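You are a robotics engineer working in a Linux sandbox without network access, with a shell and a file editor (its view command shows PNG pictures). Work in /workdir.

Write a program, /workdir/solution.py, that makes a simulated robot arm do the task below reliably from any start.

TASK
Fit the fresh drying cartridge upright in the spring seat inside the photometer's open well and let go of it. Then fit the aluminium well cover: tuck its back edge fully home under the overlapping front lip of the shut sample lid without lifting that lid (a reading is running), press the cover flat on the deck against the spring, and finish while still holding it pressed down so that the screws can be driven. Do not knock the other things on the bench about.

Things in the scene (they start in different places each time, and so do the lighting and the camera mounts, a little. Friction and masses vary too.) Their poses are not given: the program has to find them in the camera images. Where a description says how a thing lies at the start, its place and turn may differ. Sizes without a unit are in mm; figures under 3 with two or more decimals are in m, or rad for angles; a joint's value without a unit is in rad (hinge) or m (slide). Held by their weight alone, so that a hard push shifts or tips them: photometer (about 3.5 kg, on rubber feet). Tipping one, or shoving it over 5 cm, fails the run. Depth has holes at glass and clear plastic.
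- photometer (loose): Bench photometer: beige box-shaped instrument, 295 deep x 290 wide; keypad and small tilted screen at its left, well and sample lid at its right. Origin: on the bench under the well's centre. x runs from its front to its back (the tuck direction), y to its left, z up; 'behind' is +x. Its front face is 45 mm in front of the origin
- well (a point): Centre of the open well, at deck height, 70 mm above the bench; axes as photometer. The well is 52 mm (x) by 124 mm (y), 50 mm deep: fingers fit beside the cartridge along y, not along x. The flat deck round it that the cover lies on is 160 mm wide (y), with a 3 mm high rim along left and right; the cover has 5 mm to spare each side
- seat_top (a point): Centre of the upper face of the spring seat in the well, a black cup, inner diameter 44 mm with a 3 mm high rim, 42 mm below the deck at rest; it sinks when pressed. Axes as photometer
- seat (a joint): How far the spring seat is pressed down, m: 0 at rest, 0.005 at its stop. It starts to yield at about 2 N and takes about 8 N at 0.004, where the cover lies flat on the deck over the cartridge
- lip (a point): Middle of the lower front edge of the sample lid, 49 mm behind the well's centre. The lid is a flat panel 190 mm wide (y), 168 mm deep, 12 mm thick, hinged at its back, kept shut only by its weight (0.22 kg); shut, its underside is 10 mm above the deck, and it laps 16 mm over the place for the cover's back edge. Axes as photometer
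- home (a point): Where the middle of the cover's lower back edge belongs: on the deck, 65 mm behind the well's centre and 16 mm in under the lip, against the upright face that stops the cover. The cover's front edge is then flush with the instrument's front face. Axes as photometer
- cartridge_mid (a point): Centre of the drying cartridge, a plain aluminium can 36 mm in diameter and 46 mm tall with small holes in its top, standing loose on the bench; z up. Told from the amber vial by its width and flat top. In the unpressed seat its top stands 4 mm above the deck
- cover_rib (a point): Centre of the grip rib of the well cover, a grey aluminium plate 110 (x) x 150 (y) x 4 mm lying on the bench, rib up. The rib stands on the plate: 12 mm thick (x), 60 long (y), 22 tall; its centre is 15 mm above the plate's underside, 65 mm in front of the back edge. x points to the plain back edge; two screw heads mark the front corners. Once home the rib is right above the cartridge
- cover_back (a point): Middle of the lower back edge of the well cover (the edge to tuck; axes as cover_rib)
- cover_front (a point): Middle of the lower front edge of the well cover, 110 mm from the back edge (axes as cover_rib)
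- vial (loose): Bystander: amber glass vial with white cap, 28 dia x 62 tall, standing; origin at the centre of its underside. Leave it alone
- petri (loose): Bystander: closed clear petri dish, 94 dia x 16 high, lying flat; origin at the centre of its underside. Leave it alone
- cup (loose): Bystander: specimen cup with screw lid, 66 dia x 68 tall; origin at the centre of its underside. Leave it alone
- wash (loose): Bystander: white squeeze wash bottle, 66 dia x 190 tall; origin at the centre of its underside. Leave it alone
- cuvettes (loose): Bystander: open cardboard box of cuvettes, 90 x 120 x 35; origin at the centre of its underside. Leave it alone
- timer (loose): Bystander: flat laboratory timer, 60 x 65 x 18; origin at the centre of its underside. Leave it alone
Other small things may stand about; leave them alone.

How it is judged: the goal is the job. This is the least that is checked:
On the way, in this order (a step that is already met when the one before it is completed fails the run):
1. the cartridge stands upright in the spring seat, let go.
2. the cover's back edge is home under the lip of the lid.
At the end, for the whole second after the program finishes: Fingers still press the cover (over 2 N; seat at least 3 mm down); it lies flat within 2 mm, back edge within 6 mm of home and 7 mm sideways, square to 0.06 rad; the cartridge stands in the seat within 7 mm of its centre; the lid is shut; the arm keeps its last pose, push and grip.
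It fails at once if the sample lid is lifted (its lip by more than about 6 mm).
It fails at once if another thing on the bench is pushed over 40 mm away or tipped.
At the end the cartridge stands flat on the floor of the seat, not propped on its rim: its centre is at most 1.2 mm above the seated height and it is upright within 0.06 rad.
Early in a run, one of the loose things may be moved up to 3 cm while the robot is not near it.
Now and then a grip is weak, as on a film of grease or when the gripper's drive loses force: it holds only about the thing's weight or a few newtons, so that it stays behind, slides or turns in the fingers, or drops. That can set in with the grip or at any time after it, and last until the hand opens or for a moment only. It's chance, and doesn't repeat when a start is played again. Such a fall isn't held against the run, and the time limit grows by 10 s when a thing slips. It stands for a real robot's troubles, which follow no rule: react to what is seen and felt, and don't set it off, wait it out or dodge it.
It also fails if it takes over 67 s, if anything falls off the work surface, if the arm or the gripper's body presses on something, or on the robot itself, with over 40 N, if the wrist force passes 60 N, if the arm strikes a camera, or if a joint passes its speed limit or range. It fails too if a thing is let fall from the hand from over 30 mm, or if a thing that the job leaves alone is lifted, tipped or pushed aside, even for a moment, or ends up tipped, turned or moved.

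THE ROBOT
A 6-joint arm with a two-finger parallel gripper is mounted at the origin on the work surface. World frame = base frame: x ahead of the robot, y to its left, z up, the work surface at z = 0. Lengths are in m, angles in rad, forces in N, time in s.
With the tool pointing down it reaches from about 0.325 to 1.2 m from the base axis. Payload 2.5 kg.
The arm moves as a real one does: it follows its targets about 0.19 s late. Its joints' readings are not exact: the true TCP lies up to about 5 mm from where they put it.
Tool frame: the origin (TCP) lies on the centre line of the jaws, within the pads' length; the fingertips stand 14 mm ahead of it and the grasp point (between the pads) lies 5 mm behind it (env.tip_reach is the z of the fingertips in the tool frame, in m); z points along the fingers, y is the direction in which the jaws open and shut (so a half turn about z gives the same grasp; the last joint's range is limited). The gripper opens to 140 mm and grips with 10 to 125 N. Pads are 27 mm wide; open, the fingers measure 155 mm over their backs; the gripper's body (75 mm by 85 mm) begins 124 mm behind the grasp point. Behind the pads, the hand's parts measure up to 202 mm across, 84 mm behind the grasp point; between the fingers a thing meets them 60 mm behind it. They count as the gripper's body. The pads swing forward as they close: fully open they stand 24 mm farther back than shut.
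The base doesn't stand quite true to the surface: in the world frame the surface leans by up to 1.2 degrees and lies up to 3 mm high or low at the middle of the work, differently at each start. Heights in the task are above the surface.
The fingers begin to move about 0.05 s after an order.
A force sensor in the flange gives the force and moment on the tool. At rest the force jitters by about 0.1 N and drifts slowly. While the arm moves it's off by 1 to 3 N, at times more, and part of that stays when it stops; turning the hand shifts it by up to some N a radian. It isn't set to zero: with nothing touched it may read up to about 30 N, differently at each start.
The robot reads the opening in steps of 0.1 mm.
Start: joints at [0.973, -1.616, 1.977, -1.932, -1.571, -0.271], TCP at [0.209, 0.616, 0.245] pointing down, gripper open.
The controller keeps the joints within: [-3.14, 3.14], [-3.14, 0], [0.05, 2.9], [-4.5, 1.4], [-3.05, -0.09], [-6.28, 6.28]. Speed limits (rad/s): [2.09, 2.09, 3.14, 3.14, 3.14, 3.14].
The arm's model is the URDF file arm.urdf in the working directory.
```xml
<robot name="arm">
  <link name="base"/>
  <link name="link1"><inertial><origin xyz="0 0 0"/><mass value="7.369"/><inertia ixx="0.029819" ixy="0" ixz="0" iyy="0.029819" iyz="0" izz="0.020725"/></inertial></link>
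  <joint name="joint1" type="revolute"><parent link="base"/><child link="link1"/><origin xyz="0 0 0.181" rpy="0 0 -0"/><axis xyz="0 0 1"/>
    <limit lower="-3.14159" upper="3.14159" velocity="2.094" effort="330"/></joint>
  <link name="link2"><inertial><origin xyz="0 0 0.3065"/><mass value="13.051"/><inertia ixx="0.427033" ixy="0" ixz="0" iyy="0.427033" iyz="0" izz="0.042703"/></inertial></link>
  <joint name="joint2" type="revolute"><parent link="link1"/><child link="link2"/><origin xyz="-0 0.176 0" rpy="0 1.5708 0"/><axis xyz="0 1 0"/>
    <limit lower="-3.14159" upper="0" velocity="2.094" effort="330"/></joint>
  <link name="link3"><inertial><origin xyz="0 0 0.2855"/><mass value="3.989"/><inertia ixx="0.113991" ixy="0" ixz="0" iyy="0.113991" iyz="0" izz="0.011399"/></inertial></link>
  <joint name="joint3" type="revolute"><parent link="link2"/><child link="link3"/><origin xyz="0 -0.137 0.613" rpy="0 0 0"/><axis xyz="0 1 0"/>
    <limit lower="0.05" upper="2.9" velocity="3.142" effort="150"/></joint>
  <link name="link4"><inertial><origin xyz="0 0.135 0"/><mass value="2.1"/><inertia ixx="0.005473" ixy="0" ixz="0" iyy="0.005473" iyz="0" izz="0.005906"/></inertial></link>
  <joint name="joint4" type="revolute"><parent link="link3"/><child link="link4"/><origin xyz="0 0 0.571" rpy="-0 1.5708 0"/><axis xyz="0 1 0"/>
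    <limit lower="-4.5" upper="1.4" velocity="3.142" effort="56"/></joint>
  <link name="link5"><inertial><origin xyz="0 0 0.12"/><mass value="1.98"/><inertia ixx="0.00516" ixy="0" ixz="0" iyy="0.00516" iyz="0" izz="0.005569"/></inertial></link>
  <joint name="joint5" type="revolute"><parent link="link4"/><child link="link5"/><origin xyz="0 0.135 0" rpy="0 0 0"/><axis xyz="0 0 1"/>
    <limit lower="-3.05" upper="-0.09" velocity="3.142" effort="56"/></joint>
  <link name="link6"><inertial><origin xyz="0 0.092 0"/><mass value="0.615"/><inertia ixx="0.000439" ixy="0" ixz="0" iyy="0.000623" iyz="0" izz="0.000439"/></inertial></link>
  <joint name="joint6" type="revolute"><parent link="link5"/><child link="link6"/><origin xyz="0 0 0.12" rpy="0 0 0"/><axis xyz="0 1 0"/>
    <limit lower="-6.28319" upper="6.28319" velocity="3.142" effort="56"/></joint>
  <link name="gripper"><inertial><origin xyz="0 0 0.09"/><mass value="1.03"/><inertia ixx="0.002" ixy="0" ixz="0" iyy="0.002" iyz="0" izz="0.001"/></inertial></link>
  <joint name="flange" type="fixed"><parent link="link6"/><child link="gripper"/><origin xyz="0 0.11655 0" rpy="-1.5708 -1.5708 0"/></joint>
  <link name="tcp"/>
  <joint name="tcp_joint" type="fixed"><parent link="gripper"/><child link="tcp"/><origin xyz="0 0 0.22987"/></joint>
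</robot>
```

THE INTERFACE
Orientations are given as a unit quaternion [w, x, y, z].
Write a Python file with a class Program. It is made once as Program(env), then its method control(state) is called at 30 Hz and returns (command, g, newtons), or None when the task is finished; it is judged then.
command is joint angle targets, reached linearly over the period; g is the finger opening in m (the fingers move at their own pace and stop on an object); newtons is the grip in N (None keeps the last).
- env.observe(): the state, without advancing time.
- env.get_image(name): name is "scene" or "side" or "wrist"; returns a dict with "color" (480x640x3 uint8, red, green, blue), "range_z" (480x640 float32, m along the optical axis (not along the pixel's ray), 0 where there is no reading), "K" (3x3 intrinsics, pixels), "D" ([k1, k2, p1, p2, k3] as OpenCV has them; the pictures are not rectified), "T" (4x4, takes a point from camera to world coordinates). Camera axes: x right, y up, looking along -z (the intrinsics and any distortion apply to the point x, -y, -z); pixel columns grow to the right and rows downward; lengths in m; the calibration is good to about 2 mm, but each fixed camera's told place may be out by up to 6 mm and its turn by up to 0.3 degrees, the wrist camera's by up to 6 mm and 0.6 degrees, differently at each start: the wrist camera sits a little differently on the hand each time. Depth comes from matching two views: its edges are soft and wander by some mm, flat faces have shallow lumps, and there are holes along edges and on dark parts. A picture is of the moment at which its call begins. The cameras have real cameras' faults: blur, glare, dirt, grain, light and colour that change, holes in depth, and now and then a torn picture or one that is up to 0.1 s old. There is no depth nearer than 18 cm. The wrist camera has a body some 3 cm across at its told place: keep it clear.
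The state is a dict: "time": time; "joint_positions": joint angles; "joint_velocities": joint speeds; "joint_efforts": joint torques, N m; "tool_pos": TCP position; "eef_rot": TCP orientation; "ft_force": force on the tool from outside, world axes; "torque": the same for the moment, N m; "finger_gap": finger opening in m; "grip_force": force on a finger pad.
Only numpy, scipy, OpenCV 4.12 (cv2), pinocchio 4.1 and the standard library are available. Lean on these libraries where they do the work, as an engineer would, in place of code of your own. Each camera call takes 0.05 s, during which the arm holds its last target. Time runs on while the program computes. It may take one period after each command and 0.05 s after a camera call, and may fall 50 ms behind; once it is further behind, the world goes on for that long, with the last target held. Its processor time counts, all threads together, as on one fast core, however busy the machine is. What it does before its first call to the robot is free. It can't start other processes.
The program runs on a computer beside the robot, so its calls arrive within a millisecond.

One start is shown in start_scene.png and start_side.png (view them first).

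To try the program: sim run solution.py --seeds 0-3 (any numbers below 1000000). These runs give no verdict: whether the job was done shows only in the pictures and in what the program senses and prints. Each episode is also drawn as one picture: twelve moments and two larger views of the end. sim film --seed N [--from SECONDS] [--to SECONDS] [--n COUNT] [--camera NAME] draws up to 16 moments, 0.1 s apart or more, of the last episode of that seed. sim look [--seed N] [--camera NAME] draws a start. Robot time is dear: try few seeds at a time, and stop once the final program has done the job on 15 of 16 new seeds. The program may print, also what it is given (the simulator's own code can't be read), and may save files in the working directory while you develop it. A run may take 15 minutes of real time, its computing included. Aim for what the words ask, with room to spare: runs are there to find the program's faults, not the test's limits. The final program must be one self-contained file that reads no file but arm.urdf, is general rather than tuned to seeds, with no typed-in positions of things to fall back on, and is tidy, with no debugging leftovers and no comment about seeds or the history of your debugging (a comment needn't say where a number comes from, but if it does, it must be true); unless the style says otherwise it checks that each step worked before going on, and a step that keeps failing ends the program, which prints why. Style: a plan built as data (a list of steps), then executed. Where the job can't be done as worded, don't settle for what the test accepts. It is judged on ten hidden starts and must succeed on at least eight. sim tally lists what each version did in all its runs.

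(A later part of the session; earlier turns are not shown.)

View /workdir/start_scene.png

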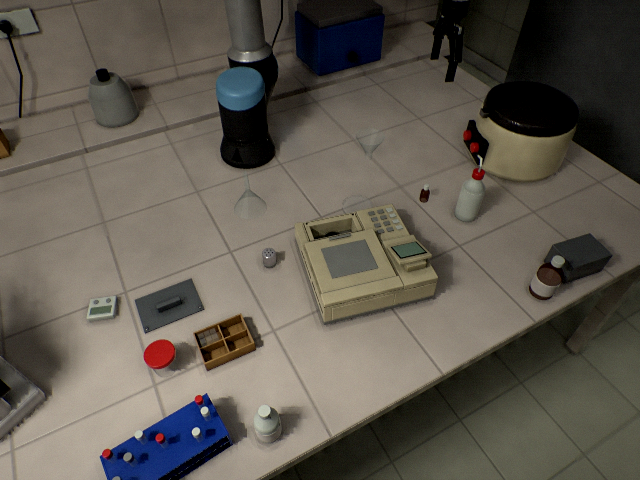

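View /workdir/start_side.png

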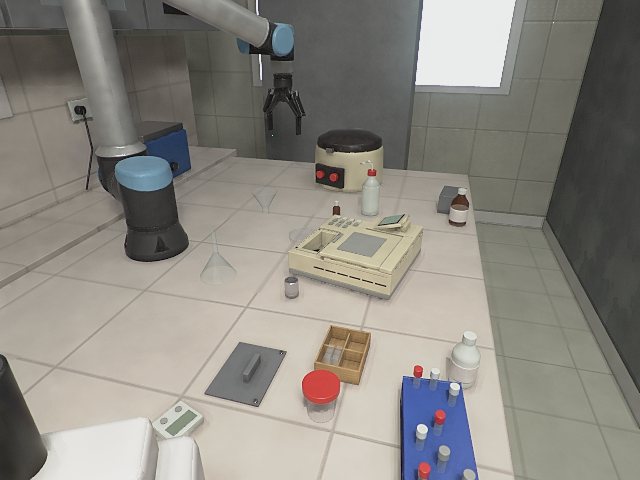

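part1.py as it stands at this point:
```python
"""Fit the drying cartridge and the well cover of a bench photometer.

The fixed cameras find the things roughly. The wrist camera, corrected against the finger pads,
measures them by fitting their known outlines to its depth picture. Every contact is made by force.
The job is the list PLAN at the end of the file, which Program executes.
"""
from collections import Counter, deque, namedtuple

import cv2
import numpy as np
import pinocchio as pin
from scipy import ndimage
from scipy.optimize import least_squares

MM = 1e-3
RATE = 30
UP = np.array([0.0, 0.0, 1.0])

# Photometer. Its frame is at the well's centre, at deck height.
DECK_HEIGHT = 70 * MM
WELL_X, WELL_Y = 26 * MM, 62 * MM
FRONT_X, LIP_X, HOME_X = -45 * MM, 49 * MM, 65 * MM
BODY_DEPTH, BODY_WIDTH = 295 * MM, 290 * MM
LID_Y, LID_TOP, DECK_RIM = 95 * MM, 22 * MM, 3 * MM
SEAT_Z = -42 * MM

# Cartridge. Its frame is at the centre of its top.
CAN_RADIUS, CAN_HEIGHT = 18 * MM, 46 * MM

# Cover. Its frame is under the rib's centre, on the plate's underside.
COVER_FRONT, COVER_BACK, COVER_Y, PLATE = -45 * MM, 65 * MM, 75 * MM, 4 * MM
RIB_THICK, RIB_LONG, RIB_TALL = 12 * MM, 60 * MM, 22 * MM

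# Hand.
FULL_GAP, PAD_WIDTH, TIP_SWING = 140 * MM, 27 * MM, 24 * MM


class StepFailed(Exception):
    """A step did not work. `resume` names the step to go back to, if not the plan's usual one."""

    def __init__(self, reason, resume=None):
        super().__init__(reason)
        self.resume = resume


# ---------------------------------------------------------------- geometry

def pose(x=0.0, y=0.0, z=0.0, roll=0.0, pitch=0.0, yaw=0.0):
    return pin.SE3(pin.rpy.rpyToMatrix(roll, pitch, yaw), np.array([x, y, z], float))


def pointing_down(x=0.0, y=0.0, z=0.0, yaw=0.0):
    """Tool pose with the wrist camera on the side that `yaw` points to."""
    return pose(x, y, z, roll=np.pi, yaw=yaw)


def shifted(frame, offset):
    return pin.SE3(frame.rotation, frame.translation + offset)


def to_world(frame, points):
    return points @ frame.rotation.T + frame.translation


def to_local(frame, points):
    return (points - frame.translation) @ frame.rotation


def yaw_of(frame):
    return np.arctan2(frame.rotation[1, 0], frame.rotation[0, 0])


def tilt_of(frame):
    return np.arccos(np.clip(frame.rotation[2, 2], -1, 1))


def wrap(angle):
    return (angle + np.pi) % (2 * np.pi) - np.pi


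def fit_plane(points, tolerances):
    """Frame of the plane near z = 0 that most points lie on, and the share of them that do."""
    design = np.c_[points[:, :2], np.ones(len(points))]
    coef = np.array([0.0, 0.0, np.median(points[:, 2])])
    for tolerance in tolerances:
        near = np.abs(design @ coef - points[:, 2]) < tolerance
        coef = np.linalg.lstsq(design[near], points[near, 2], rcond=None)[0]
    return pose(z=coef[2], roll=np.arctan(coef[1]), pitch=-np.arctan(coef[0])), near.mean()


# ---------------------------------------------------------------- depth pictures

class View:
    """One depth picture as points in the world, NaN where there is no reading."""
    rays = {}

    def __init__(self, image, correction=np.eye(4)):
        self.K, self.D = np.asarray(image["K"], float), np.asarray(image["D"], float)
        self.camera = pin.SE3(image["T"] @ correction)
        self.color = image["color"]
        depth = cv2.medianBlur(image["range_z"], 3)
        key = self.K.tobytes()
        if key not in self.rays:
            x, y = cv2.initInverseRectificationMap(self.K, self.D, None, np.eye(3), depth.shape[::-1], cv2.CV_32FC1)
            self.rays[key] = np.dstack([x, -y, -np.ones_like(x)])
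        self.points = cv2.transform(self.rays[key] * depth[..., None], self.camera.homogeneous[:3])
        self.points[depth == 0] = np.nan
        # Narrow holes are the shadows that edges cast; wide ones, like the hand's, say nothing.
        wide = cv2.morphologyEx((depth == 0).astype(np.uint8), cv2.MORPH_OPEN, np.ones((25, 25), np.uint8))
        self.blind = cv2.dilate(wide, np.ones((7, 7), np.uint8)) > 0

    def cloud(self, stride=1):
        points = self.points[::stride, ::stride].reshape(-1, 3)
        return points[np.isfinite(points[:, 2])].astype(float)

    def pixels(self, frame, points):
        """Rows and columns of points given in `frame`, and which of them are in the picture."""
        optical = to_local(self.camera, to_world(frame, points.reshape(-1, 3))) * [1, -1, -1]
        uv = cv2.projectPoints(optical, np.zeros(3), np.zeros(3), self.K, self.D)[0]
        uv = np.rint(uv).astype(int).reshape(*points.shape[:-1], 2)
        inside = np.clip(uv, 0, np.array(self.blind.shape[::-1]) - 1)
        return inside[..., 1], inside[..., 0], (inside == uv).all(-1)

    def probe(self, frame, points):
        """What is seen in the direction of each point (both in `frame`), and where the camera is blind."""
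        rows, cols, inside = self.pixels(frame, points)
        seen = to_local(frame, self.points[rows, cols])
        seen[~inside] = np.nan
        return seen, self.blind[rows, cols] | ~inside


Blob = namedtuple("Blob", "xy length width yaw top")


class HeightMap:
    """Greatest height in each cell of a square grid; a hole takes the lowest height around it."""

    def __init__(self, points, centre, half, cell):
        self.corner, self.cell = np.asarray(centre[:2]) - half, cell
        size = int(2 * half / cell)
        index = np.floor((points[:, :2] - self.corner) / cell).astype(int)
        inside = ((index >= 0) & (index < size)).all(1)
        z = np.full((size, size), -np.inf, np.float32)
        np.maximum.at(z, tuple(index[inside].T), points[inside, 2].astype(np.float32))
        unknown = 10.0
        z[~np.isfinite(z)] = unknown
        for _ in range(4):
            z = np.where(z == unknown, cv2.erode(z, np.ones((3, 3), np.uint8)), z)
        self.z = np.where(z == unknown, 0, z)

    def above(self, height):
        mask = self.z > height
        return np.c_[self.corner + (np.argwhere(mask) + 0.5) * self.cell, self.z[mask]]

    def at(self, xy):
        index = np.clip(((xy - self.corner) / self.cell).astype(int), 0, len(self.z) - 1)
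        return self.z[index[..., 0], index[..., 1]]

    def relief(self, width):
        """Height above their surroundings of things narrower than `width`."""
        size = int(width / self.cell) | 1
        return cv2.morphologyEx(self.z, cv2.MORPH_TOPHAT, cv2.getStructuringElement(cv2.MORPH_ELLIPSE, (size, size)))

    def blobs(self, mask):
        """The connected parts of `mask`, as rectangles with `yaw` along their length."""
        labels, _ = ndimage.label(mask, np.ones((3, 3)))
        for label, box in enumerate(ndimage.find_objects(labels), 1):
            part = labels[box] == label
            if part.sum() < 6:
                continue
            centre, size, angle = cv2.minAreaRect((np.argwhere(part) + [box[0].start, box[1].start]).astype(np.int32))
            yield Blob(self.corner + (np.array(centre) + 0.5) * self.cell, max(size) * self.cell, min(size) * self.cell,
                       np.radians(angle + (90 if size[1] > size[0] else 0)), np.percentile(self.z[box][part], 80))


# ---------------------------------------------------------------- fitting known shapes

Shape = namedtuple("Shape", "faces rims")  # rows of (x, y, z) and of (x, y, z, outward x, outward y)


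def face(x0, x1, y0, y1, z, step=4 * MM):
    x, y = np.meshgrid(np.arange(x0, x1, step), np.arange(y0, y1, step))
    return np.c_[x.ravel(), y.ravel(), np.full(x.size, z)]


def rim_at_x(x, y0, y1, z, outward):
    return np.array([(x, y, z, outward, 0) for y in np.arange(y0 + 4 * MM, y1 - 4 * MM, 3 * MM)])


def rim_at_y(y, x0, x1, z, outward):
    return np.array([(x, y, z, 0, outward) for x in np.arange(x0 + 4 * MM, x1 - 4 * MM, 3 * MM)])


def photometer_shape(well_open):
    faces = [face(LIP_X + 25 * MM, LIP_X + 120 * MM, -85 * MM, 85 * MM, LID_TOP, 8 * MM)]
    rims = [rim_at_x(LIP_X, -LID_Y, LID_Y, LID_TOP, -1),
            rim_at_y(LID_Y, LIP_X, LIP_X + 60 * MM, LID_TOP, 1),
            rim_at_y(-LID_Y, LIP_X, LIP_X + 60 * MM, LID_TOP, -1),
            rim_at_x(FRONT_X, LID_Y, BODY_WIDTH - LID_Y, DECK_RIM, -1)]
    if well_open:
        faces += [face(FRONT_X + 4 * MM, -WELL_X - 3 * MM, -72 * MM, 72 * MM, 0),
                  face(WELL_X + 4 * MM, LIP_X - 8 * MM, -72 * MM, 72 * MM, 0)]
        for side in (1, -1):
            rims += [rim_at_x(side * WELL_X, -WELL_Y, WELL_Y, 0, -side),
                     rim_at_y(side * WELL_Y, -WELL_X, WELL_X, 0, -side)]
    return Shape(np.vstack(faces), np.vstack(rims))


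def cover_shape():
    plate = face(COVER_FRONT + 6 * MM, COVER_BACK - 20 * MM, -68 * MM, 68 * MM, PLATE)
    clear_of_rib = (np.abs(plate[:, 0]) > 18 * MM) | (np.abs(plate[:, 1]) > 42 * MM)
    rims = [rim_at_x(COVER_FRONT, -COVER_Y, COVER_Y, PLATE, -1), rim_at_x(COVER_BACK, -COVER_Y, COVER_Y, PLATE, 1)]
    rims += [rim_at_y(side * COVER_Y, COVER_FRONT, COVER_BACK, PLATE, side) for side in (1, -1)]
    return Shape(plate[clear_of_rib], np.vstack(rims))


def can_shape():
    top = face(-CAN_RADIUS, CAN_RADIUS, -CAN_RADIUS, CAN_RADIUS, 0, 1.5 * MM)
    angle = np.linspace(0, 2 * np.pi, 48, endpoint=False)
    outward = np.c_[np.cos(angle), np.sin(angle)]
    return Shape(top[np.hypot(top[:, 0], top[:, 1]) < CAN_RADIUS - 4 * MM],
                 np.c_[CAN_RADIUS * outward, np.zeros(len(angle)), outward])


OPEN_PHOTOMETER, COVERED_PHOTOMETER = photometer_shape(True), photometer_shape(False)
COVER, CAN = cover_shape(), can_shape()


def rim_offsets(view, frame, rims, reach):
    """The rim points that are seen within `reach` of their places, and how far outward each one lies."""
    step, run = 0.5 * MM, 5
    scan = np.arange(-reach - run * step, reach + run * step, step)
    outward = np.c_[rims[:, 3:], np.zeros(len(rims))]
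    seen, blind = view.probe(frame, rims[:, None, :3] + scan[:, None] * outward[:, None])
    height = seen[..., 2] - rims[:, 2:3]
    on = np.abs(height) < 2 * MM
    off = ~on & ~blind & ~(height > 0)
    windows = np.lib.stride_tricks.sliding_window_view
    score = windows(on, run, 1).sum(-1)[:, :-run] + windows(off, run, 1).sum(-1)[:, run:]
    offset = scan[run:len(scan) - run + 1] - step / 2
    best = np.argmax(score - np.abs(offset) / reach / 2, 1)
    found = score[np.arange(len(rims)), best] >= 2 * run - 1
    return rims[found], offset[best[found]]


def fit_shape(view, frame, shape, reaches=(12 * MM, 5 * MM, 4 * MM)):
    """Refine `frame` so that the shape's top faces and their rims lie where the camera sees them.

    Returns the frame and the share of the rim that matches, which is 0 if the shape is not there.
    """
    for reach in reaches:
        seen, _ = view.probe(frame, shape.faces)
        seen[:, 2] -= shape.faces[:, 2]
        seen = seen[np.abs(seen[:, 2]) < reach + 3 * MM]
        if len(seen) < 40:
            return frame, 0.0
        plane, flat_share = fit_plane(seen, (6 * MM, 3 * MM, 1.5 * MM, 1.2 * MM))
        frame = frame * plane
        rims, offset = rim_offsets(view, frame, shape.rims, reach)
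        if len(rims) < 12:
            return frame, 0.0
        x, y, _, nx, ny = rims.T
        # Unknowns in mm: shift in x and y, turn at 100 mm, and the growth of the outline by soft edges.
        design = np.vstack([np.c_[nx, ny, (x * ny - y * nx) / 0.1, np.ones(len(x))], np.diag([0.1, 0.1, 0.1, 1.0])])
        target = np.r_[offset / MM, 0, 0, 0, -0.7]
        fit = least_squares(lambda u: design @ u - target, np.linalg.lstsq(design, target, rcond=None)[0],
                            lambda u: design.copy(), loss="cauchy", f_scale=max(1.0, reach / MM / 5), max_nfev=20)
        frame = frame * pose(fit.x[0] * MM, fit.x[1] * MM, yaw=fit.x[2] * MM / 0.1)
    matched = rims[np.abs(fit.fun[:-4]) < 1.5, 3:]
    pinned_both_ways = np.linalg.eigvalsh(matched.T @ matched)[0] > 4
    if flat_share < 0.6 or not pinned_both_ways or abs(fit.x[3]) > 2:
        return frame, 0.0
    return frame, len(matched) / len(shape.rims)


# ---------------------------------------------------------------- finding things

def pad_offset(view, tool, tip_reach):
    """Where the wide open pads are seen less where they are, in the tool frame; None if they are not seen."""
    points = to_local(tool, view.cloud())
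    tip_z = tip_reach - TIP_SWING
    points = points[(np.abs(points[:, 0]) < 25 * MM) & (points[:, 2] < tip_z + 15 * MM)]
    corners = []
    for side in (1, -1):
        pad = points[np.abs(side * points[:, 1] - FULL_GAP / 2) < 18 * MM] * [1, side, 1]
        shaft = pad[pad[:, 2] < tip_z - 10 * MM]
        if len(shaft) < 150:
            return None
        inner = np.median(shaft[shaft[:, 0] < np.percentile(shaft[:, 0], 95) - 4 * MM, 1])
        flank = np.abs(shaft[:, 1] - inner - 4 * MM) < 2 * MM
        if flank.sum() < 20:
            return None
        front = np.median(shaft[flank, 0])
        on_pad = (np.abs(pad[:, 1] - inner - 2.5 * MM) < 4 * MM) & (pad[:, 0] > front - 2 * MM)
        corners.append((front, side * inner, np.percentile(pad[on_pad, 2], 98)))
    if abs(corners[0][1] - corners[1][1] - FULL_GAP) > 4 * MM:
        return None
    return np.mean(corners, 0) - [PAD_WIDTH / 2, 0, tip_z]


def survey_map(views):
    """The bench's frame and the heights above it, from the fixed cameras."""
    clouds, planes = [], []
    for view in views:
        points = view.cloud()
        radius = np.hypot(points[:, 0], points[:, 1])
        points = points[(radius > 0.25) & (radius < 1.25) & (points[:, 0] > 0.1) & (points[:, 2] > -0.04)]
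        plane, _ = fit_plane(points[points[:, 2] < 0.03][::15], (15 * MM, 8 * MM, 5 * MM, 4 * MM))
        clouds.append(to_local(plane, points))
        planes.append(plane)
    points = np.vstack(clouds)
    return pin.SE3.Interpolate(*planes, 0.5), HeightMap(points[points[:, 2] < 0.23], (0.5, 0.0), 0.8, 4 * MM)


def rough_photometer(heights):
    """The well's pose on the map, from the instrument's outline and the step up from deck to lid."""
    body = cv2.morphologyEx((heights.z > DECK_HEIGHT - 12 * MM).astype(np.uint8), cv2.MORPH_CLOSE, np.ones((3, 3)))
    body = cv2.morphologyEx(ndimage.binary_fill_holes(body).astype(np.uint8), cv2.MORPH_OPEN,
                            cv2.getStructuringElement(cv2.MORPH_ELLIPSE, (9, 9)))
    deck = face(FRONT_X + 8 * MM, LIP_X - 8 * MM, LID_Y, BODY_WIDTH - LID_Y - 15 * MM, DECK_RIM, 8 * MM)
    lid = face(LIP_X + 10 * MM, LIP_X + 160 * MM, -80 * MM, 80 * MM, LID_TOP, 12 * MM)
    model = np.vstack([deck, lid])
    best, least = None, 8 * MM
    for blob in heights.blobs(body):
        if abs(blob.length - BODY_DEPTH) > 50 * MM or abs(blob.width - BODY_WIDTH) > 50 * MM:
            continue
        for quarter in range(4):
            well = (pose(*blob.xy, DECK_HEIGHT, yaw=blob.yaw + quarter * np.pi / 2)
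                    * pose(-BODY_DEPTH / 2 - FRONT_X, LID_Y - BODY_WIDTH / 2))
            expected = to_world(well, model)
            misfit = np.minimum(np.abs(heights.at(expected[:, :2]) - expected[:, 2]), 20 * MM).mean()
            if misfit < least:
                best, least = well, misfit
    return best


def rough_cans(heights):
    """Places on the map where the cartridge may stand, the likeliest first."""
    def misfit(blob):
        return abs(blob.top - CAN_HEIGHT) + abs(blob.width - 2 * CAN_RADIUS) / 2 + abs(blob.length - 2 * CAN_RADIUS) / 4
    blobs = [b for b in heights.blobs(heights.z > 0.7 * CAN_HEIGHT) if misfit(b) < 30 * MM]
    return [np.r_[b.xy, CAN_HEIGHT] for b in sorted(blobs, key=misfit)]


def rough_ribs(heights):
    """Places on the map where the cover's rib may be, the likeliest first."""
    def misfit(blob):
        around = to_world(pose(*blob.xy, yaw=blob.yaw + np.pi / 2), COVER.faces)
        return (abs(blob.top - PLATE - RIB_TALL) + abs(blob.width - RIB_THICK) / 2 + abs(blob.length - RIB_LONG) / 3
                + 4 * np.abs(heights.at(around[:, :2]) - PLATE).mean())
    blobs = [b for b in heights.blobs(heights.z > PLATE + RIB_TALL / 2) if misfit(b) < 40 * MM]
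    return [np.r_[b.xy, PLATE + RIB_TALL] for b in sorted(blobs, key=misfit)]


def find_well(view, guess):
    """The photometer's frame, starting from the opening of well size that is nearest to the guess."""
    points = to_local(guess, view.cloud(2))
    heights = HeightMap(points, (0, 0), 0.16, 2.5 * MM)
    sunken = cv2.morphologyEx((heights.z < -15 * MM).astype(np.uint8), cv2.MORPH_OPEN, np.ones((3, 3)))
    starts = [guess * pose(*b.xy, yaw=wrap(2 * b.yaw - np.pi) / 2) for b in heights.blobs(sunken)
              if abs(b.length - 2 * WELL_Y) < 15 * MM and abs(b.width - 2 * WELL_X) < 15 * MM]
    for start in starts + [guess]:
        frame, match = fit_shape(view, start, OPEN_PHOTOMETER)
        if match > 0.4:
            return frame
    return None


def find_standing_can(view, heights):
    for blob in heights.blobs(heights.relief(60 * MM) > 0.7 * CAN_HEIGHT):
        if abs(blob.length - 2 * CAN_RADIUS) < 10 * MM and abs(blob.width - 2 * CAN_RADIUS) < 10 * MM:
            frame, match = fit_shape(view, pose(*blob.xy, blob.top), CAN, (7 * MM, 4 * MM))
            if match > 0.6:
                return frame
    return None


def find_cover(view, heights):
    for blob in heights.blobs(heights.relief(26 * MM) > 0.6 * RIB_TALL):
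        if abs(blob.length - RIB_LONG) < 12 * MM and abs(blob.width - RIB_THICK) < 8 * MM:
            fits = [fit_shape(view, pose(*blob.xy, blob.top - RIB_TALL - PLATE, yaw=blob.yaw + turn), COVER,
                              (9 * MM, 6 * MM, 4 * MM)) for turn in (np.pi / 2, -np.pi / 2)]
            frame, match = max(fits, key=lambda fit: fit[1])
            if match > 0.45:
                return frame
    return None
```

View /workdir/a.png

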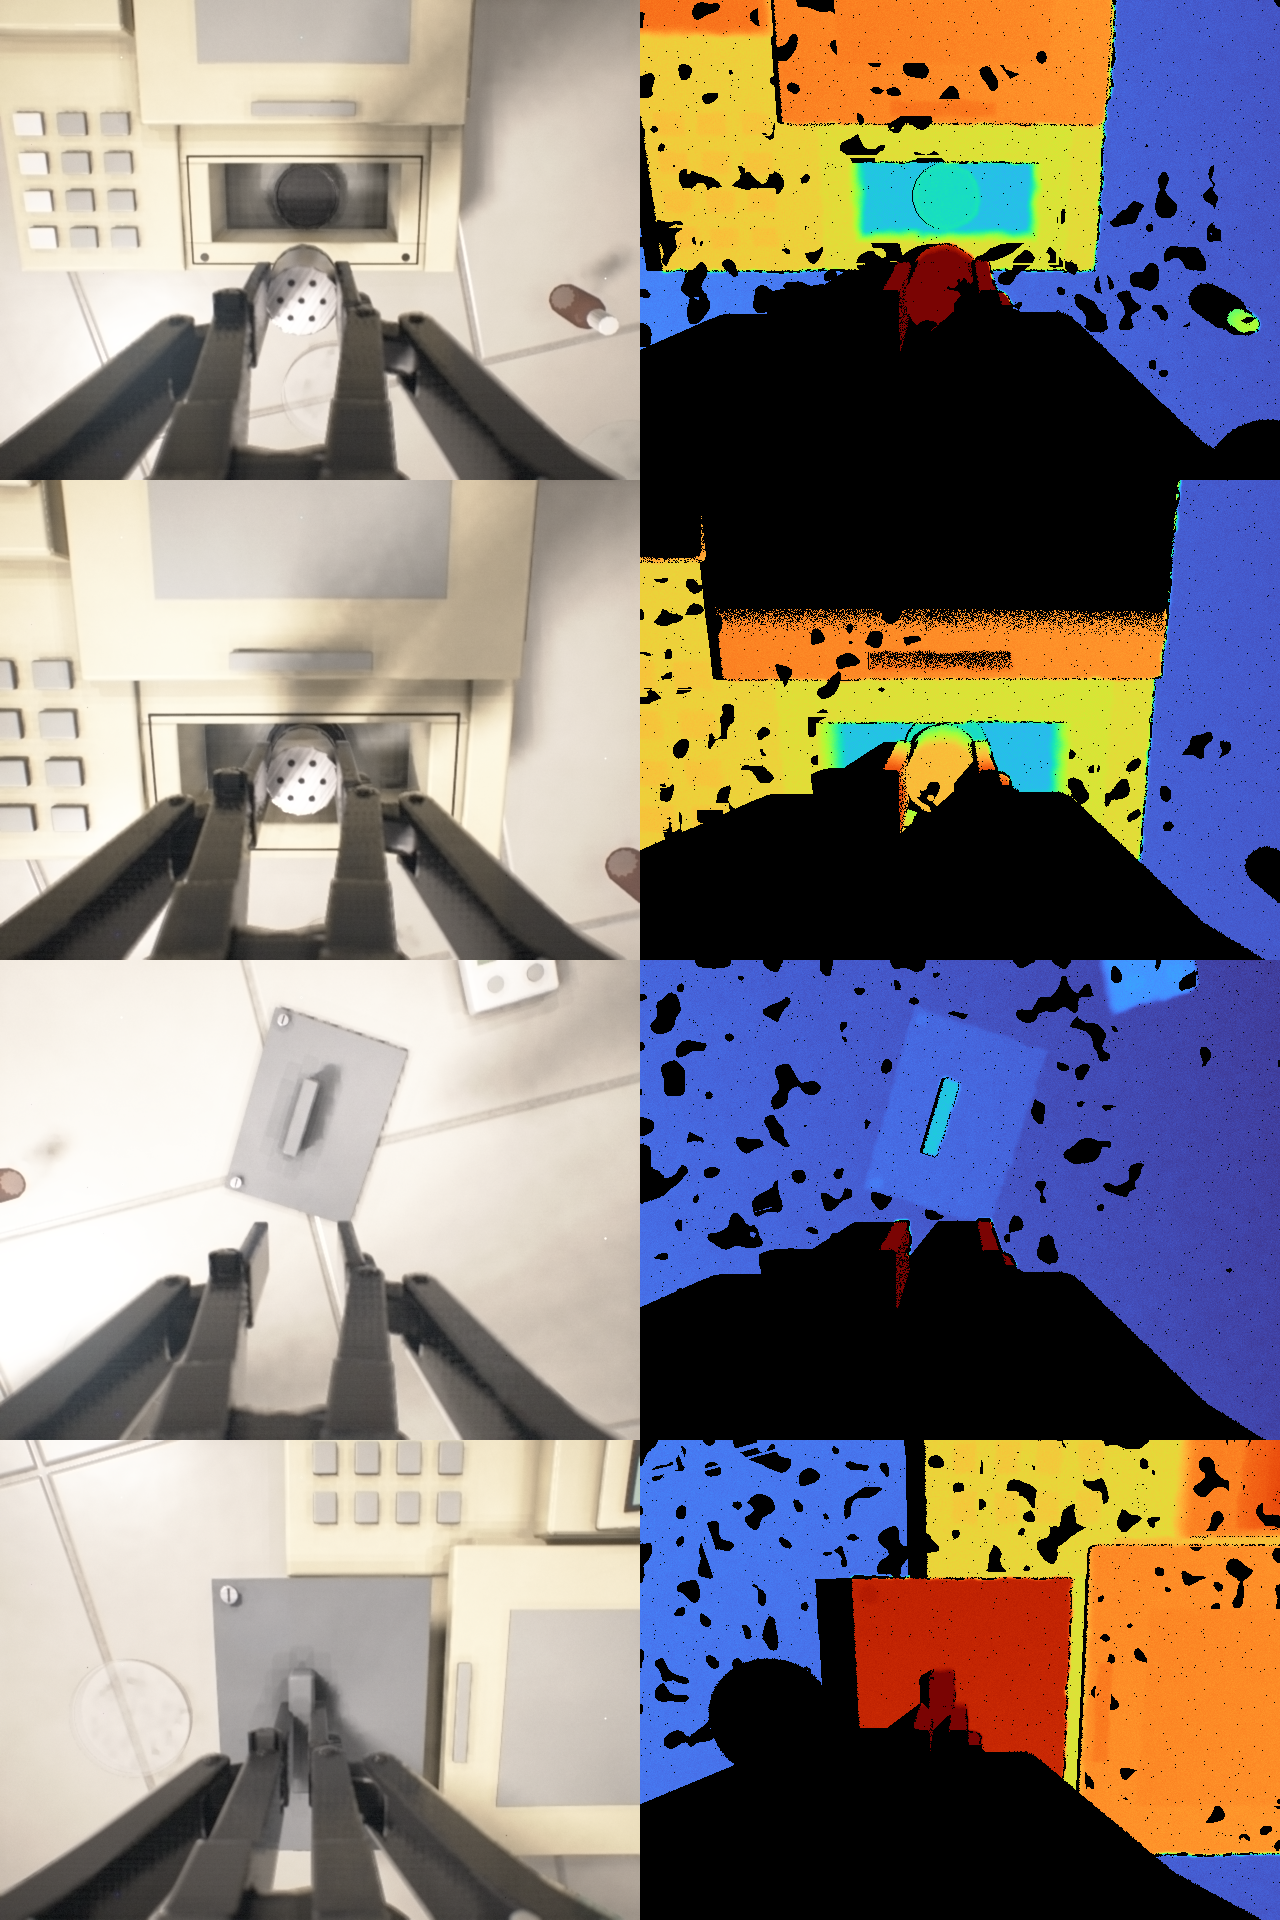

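```bash
cd /workdir; cat > ov.py <<'E'
import sys,pickle
from part1 import *
np.set_printoptions(precision=2,suppress=True)
d=pickle.load(open(sys.argv[1],'rb')); ims=[i for i in d['images'] if i['name']=='wrist']; W=pin.SE3(d['well'])
def draw(I,v,f,pts,c):
    o=to_local(v.camera,to_world(f,pts))*[1,-1,-1]; uv=cv2.projectPoints(o,np.zeros(3),np.zeros(3),v.K,v.D)[0][:,0]
    for u in uv: cv2.circle(I,tuple(np.rint((u+.5)*3-.5).astype(int).tolist()),1,c,-1)
out=[]
for k in map(int,sys.argv[2:]):
    v=View(ims[k],d['corr']); w=find_well(v,W); I=cv2.resize(v.color[...,::-1],None,fx=3,fy=3,interpolation=cv2.INTER_CUBIC)
    print(k,W.actInv(w).translation*1000,np.degrees(pin.rpy.matrixToRpy(W.actInv(w).rotation)))
    r,o=rim_offsets(v,w,OPEN_PHOTOMETER.rims,.004)
    keys=[(a[3],a[4],round(1000*(a[0] if a[3] else a[1]))) for a in r]
    print('   ',[(tuple(map(int,kk)),keys.count(kk),round(float(np.median(o[[q==kk for q in keys]]))*1000,1)) for kk in sorted(set(keys))])
    draw(I,v,w,OPEN_PHOTOMETER.rims[:,:3],(0,0,255))
    draw(I,v,w*pose(z=-.039),CAN.rims[:,:3]*22/18,(0,255,0))
    c,m=fit_shape(v,w*pose(z=.004),CAN,(.008,.004)); print('  can',w.actInv(c).translation*1000,m)
    if m>0: draw(I,v,c,CAN.rims[:,:3],(255,0,0))
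    out.append(I[250:900,300:1500])
cv2.imwrite('a.png',np.vstack(out))
a,b=ims[10]['range_z']==0,ims[11]['range_z']==0
cv2.imwrite('b.png',np.dstack([a,b,b]).astype(np.uint8)*255)
E
python3 ov.py data/run_073649_6775.pkl 4 6 7
```

View /workdir/a.png

View /workdir/b.png

```text
4 [0.74 2.5  0.07] [ 0.69 -0.52 -0.27]
    [((-1, 0, -45), 26, -0.5), ((-1, 0, 26), 34, -0.5), ((-1, 0, 49), 54, -0.2), ((0, -1, -95), 18, -2.5), ((0, -1, 62), 15, 0.3), ((0, 1, -62), 15, 0.8), ((0, 1, 95), 15, -1.2), ((1, 0, -26), 23, -0.2)]
  can [0. 0. 4.] 0.0
6 [0.64 2.7  0.04] [ 0.68 -0.35 -0.34]
    [((-1, 0, -45), 29, -0.7), ((-1, 0, 26), 39, -0.7), ((-1, 0, 49), 58, -0.2), ((0, -1, -95), 18, -2.5), ((0, -1, 62), 14, 0.3), ((0, 1, -62), 15, 0.3), ((0, 1, 95), 18, -0.7), ((1, 0, -26), 33, -0.7)]
  can [ 1.6  -0.75  3.83] 0.0
7 [0.67 2.51 0.1 ] [ 0.77 -0.4  -0.48]
    [((-1, 0, -45), 29, -0.2), ((-1, 0, 26), 36, -0.7), ((-1, 0, 49), 57, -0.2), ((0, -1, -95), 18, -3.2), ((0, -1, 62), 15, 0.3), ((0, 1, -62), 10, 0.3), ((0, 1, 95), 17, -0.7), ((1, 0, -26), 29, -0.2)]
  can [0.38 2.17 3.9 ] 0.75
```

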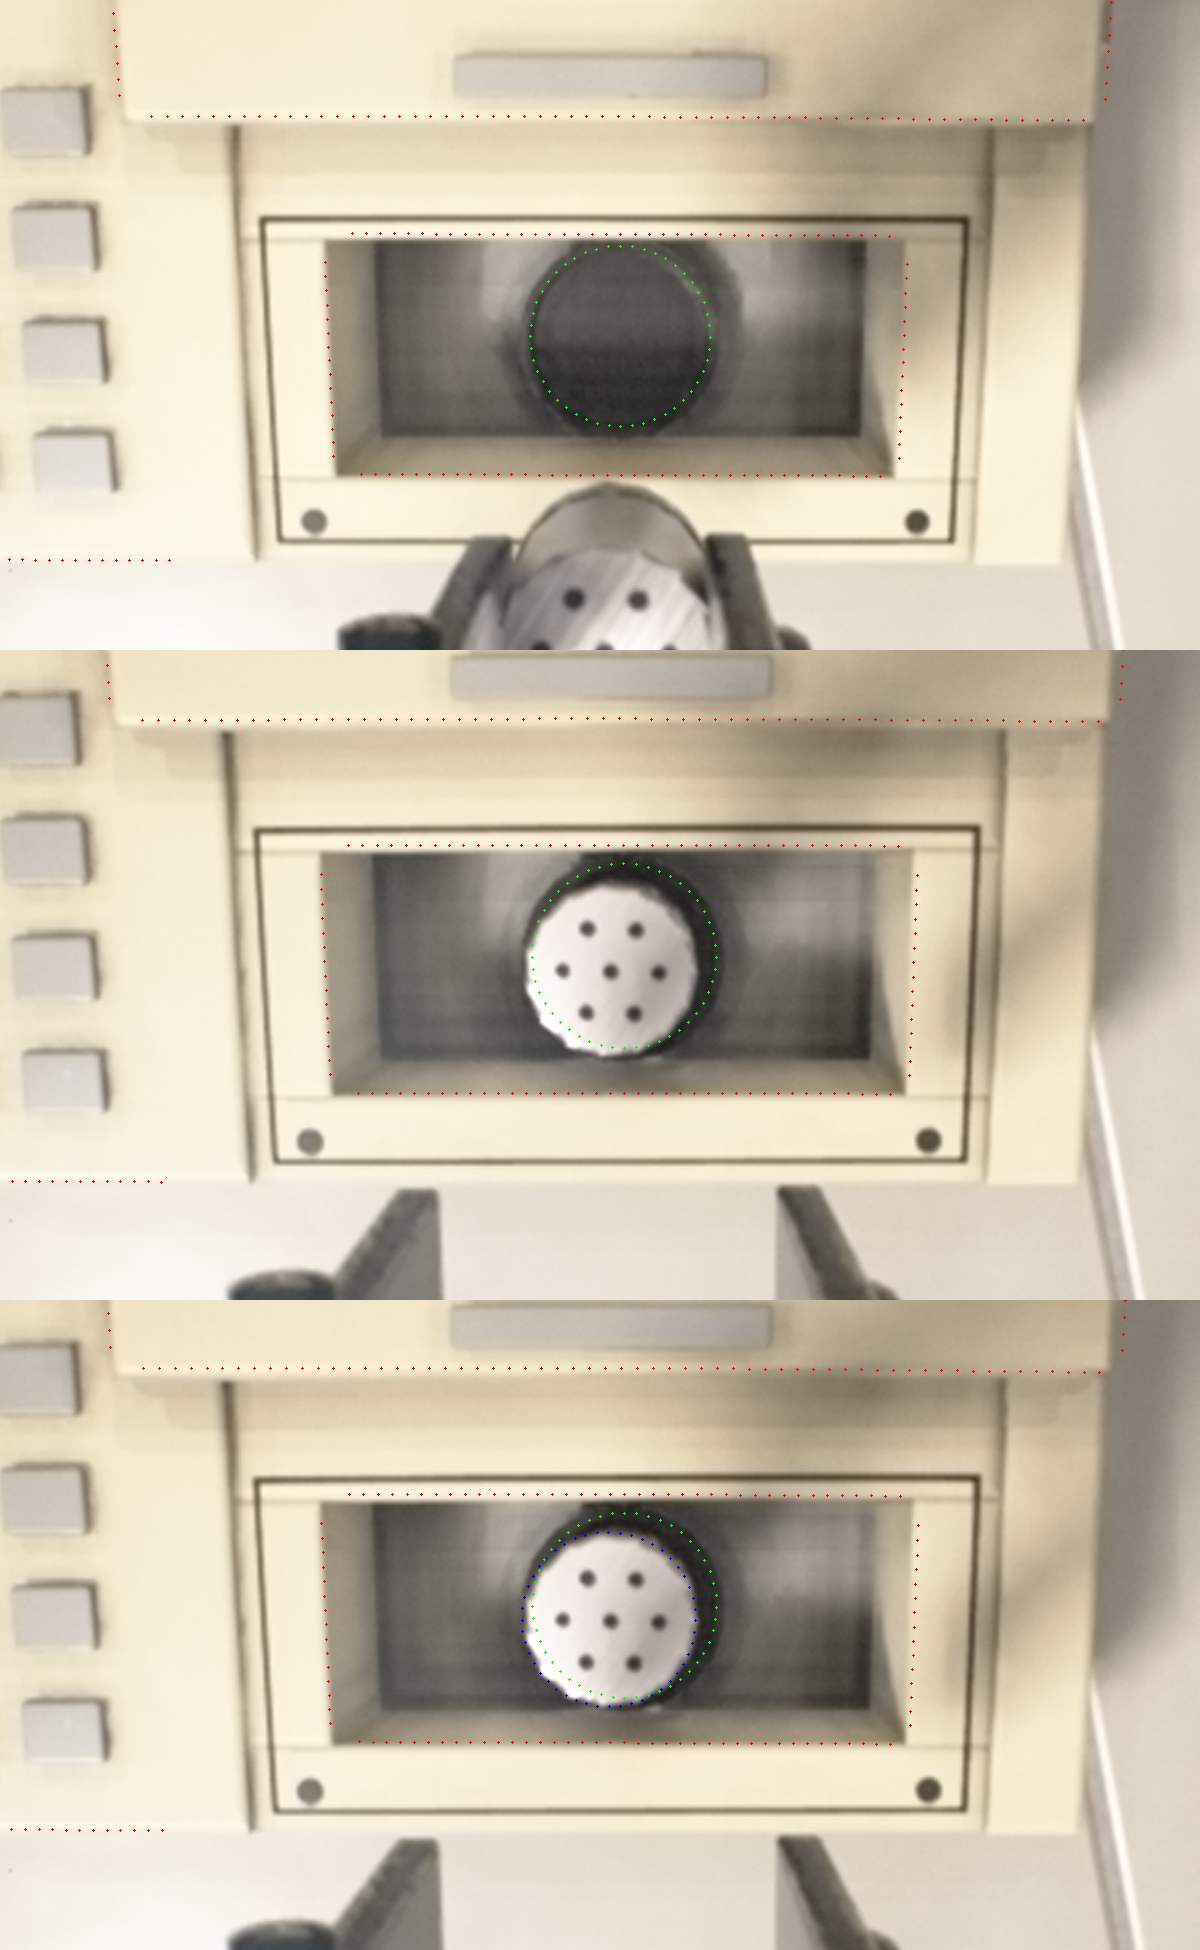

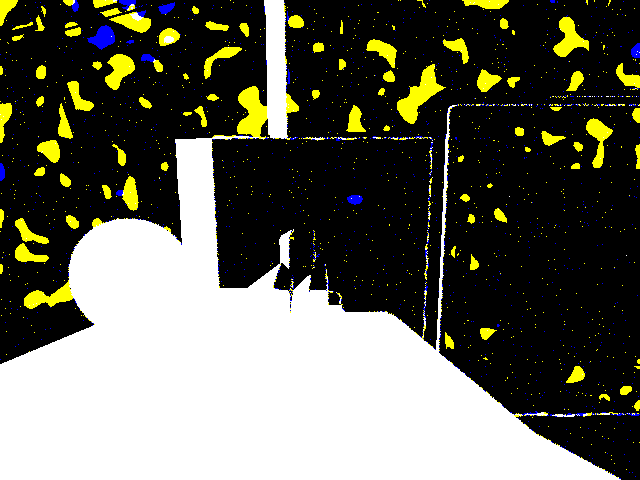

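```bash
cd /workdir; python3 - <<'E'
s=open('part1.py').read()
s=s.replace('''    """One depth picture as points in the world, NaN where there is no reading."""
    rays = {}

    def __init__(self, image, correction=np.eye(4)):
''','''    """Depth pictures of one still scene as points in the world, NaN where there is no reading."""
    rays = {}

    def __init__(self, images, correction=np.eye(4)):
        image = images[-1]
''')
s=s.replace('''        depth = cv2.medianBlur(image["range_z"], 3)
''','''        depths = np.sort([each["range_z"] for each in images], 0)
        median = depths[len(depths) // 2]
        depth = cv2.medianBlur(np.where(median > 0, median, depths[-1]), 3)
''')
s=s.replace('''

# ---------------------------------------------------------------- finding things
''','''

def can_distance(points):
    """Signed distance of points, given in the cartridge's frame, from its surface."""
    radial = np.hypot(points[:, 0], points[:, 1]) - CAN_RADIUS
    axial = np.abs(points[:, 2] + CAN_HEIGHT / 2) - CAN_HEIGHT / 2
    return np.hypot(np.maximum(radial, 0), np.maximum(axial, 0)) + np.minimum(np.maximum(radial, axial), 0)


def fit_can(points, starts):
    """The cartridge's frame that fits the points best, and the share of them that lie on it."""
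    points = points[::max(1, len(points) // 300)]
    best, best_share = None, 0.0
    for start in starts:
        def moved(u):
            middle = pose(*u[:2] * MM, u[2] * MM - CAN_HEIGHT / 2, *u[3:] * MM / CAN_RADIUS)
            return start * middle * pose(z=CAN_HEIGHT / 2)
        fit = least_squares(lambda u: np.r_[can_distance(to_local(moved(u), points)) / MM, 0.05 * u], np.full(5, 0.1),
                            loss="soft_l1", f_scale=0.4, max_nfev=25)
        share = np.mean(np.abs(fit.fun[:-5]) < 1.2)
        if share > best_share + 0.03:
            best, best_share = moved(fit.x), share
        if share > 0.9:
            break
    return best, best_share


# ---------------------------------------------------------------- finding things
''')
s=s.replace('''    for start in starts + [guess]:
        frame, match = fit_shape(view, start, OPEN_PHOTOMETER)
        if match > 0.4:
            return frame
    return None
''','''    starts += [guess * pose(x * MM, y * MM) for x in (0, 18, -18) for y in (0, 18, -18)]
    for start in starts:
        frame, match = fit_shape(view, start, OPEN_PHOTOMETER)
        if match > 0.5:
            return frame
    return None


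def find_held_can(view, tool, expected):
    points = view.cloud()
    x, y, z = to_local(tool, points).T
    points = points[(np.abs(x) < 40 * MM) & (np.abs(y) < 12 * MM) & (z < 40 * MM)]
    if len(points) < 150:
        return None
    middle = pose(z=-CAN_HEIGHT / 2)
    frame, share = fit_can(points, [expected * middle * pose(z=slide, pitch=pitch) * middle.inverse()
                                    for pitch in (0, 0.5, -0.5, 1.0, -1.0) for slide in (0, -12 * MM)])
    return frame if share > 0.7 else None
''')
s=s.replace('''"""The photometer's frame, starting from the opening of well size that is nearest to the guess."""''','''"""The photometer's frame, which may be some centimetres from the guess."""''')
open('part1.py','w').write(s)
E
cat > t5.py <<'E'
import sys,pickle,time
from part1 import *
np.set_printoptions(precision=2,suppress=True)
def toolof(st): q=st['eef_rot']; return pin.SE3(pin.Quaternion(*q).matrix(),st['tool_pos'])
d=pickle.load(open(sys.argv[1],'rb')); ims=[i for i in d['images'] if i['name']=='wrist']; W=pin.SE3(d['well'])
for k in (4,5):
    t=time.time(); v=View([ims[k]],d['corr']); T=toolof(ims[k]['st']); G=pointing_down(z=-.012)
    for pit in (0,.3,-.7):
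        e=T*G.inverse()
        c=find_held_can(v,T,e*pose(z=-.02)*pose(pitch=pit)*pose(z=.02)); r=e.actInv(c); print(r.translation*1000,np.degrees(pin.rpy.matrixToRpy(r.rotation)),time.time()-t)
    points=v.cloud();x, y, z = to_local(T, points).T
    points = points[(np.abs(x) < 40 * MM) & (np.abs(y) < 12 * MM) & (z < 40 * MM)]
    print(len(points),fit_can(points,[e])[1])
    p=to_local(e,points); I=np.zeros((600,600,3),np.uint8)
    for x,y,z in p: I[int(100-z*8000),int(300+(np.hypot(x,y) if z<-.002 else x)*8000)]=255
    cv2.rectangle(I,(300-144,100),(300+144,100+368),(0,0,255)); cv2.imwrite('ab'[k-4]+'.png',I)
t=time.time(); View(ims[:3]); print(time.time()-t)
E
python3 t5.py data/run_073649_6775.pkl
```

View /workdir/a.png

```text
[-0.35 -0.28 -1.02] [ 1.06 -0.59  0.  ] 0.09893298149108887
[-0.37 -0.25 -1.02] [ 1.02 -0.63  0.  ] 0.11692047119140625
[-0.35 -0.28 -1.02] [ 1.06 -0.6   0.  ] 0.134505033493042
3146 0.9968253968253968
Traceback (most recent call last):
  File "/workdir/t5.py", line 10, in <module>
    c=find_held_can(v,T,e*pose(z=-.02)*pose(pitch=pit)*pose(z=.02)); r=e.actInv(c); print(r.translation*1000,np.degrees(pin.rpy.matrixToRpy(r.rotation)),time.time()-t)
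                                                                       ~~~~~~~~^^^
Boost.Python.ArgumentError: Python argument types in
    SE3.actInv(SE3, NoneType)
did not match C++ signature:
    actInv(pinocchio::SE3Tpl<double, 0> {lvalue} self, pinocchio::InertiaTpl<double, 0> inertia)
    actInv(pinocchio::SE3Tpl<double, 0> {lvalue} self, pinocchio::ForceTpl<double, 0> force)
    actInv(pinocchio::SE3Tpl<double, 0> {lvalue} self, pinocchio::MotionTpl<double, 0> motion)
    actInv(pinocchio::SE3Tpl<double, 0> {lvalue} self, pinocchio::SE3Tpl<double, 0> M)
    actInv(pinocchio::SE3Tpl<double, 0> {lvalue} self, Eigen::Matrix<double, 3, 1, 0, 3, 1> point)
```

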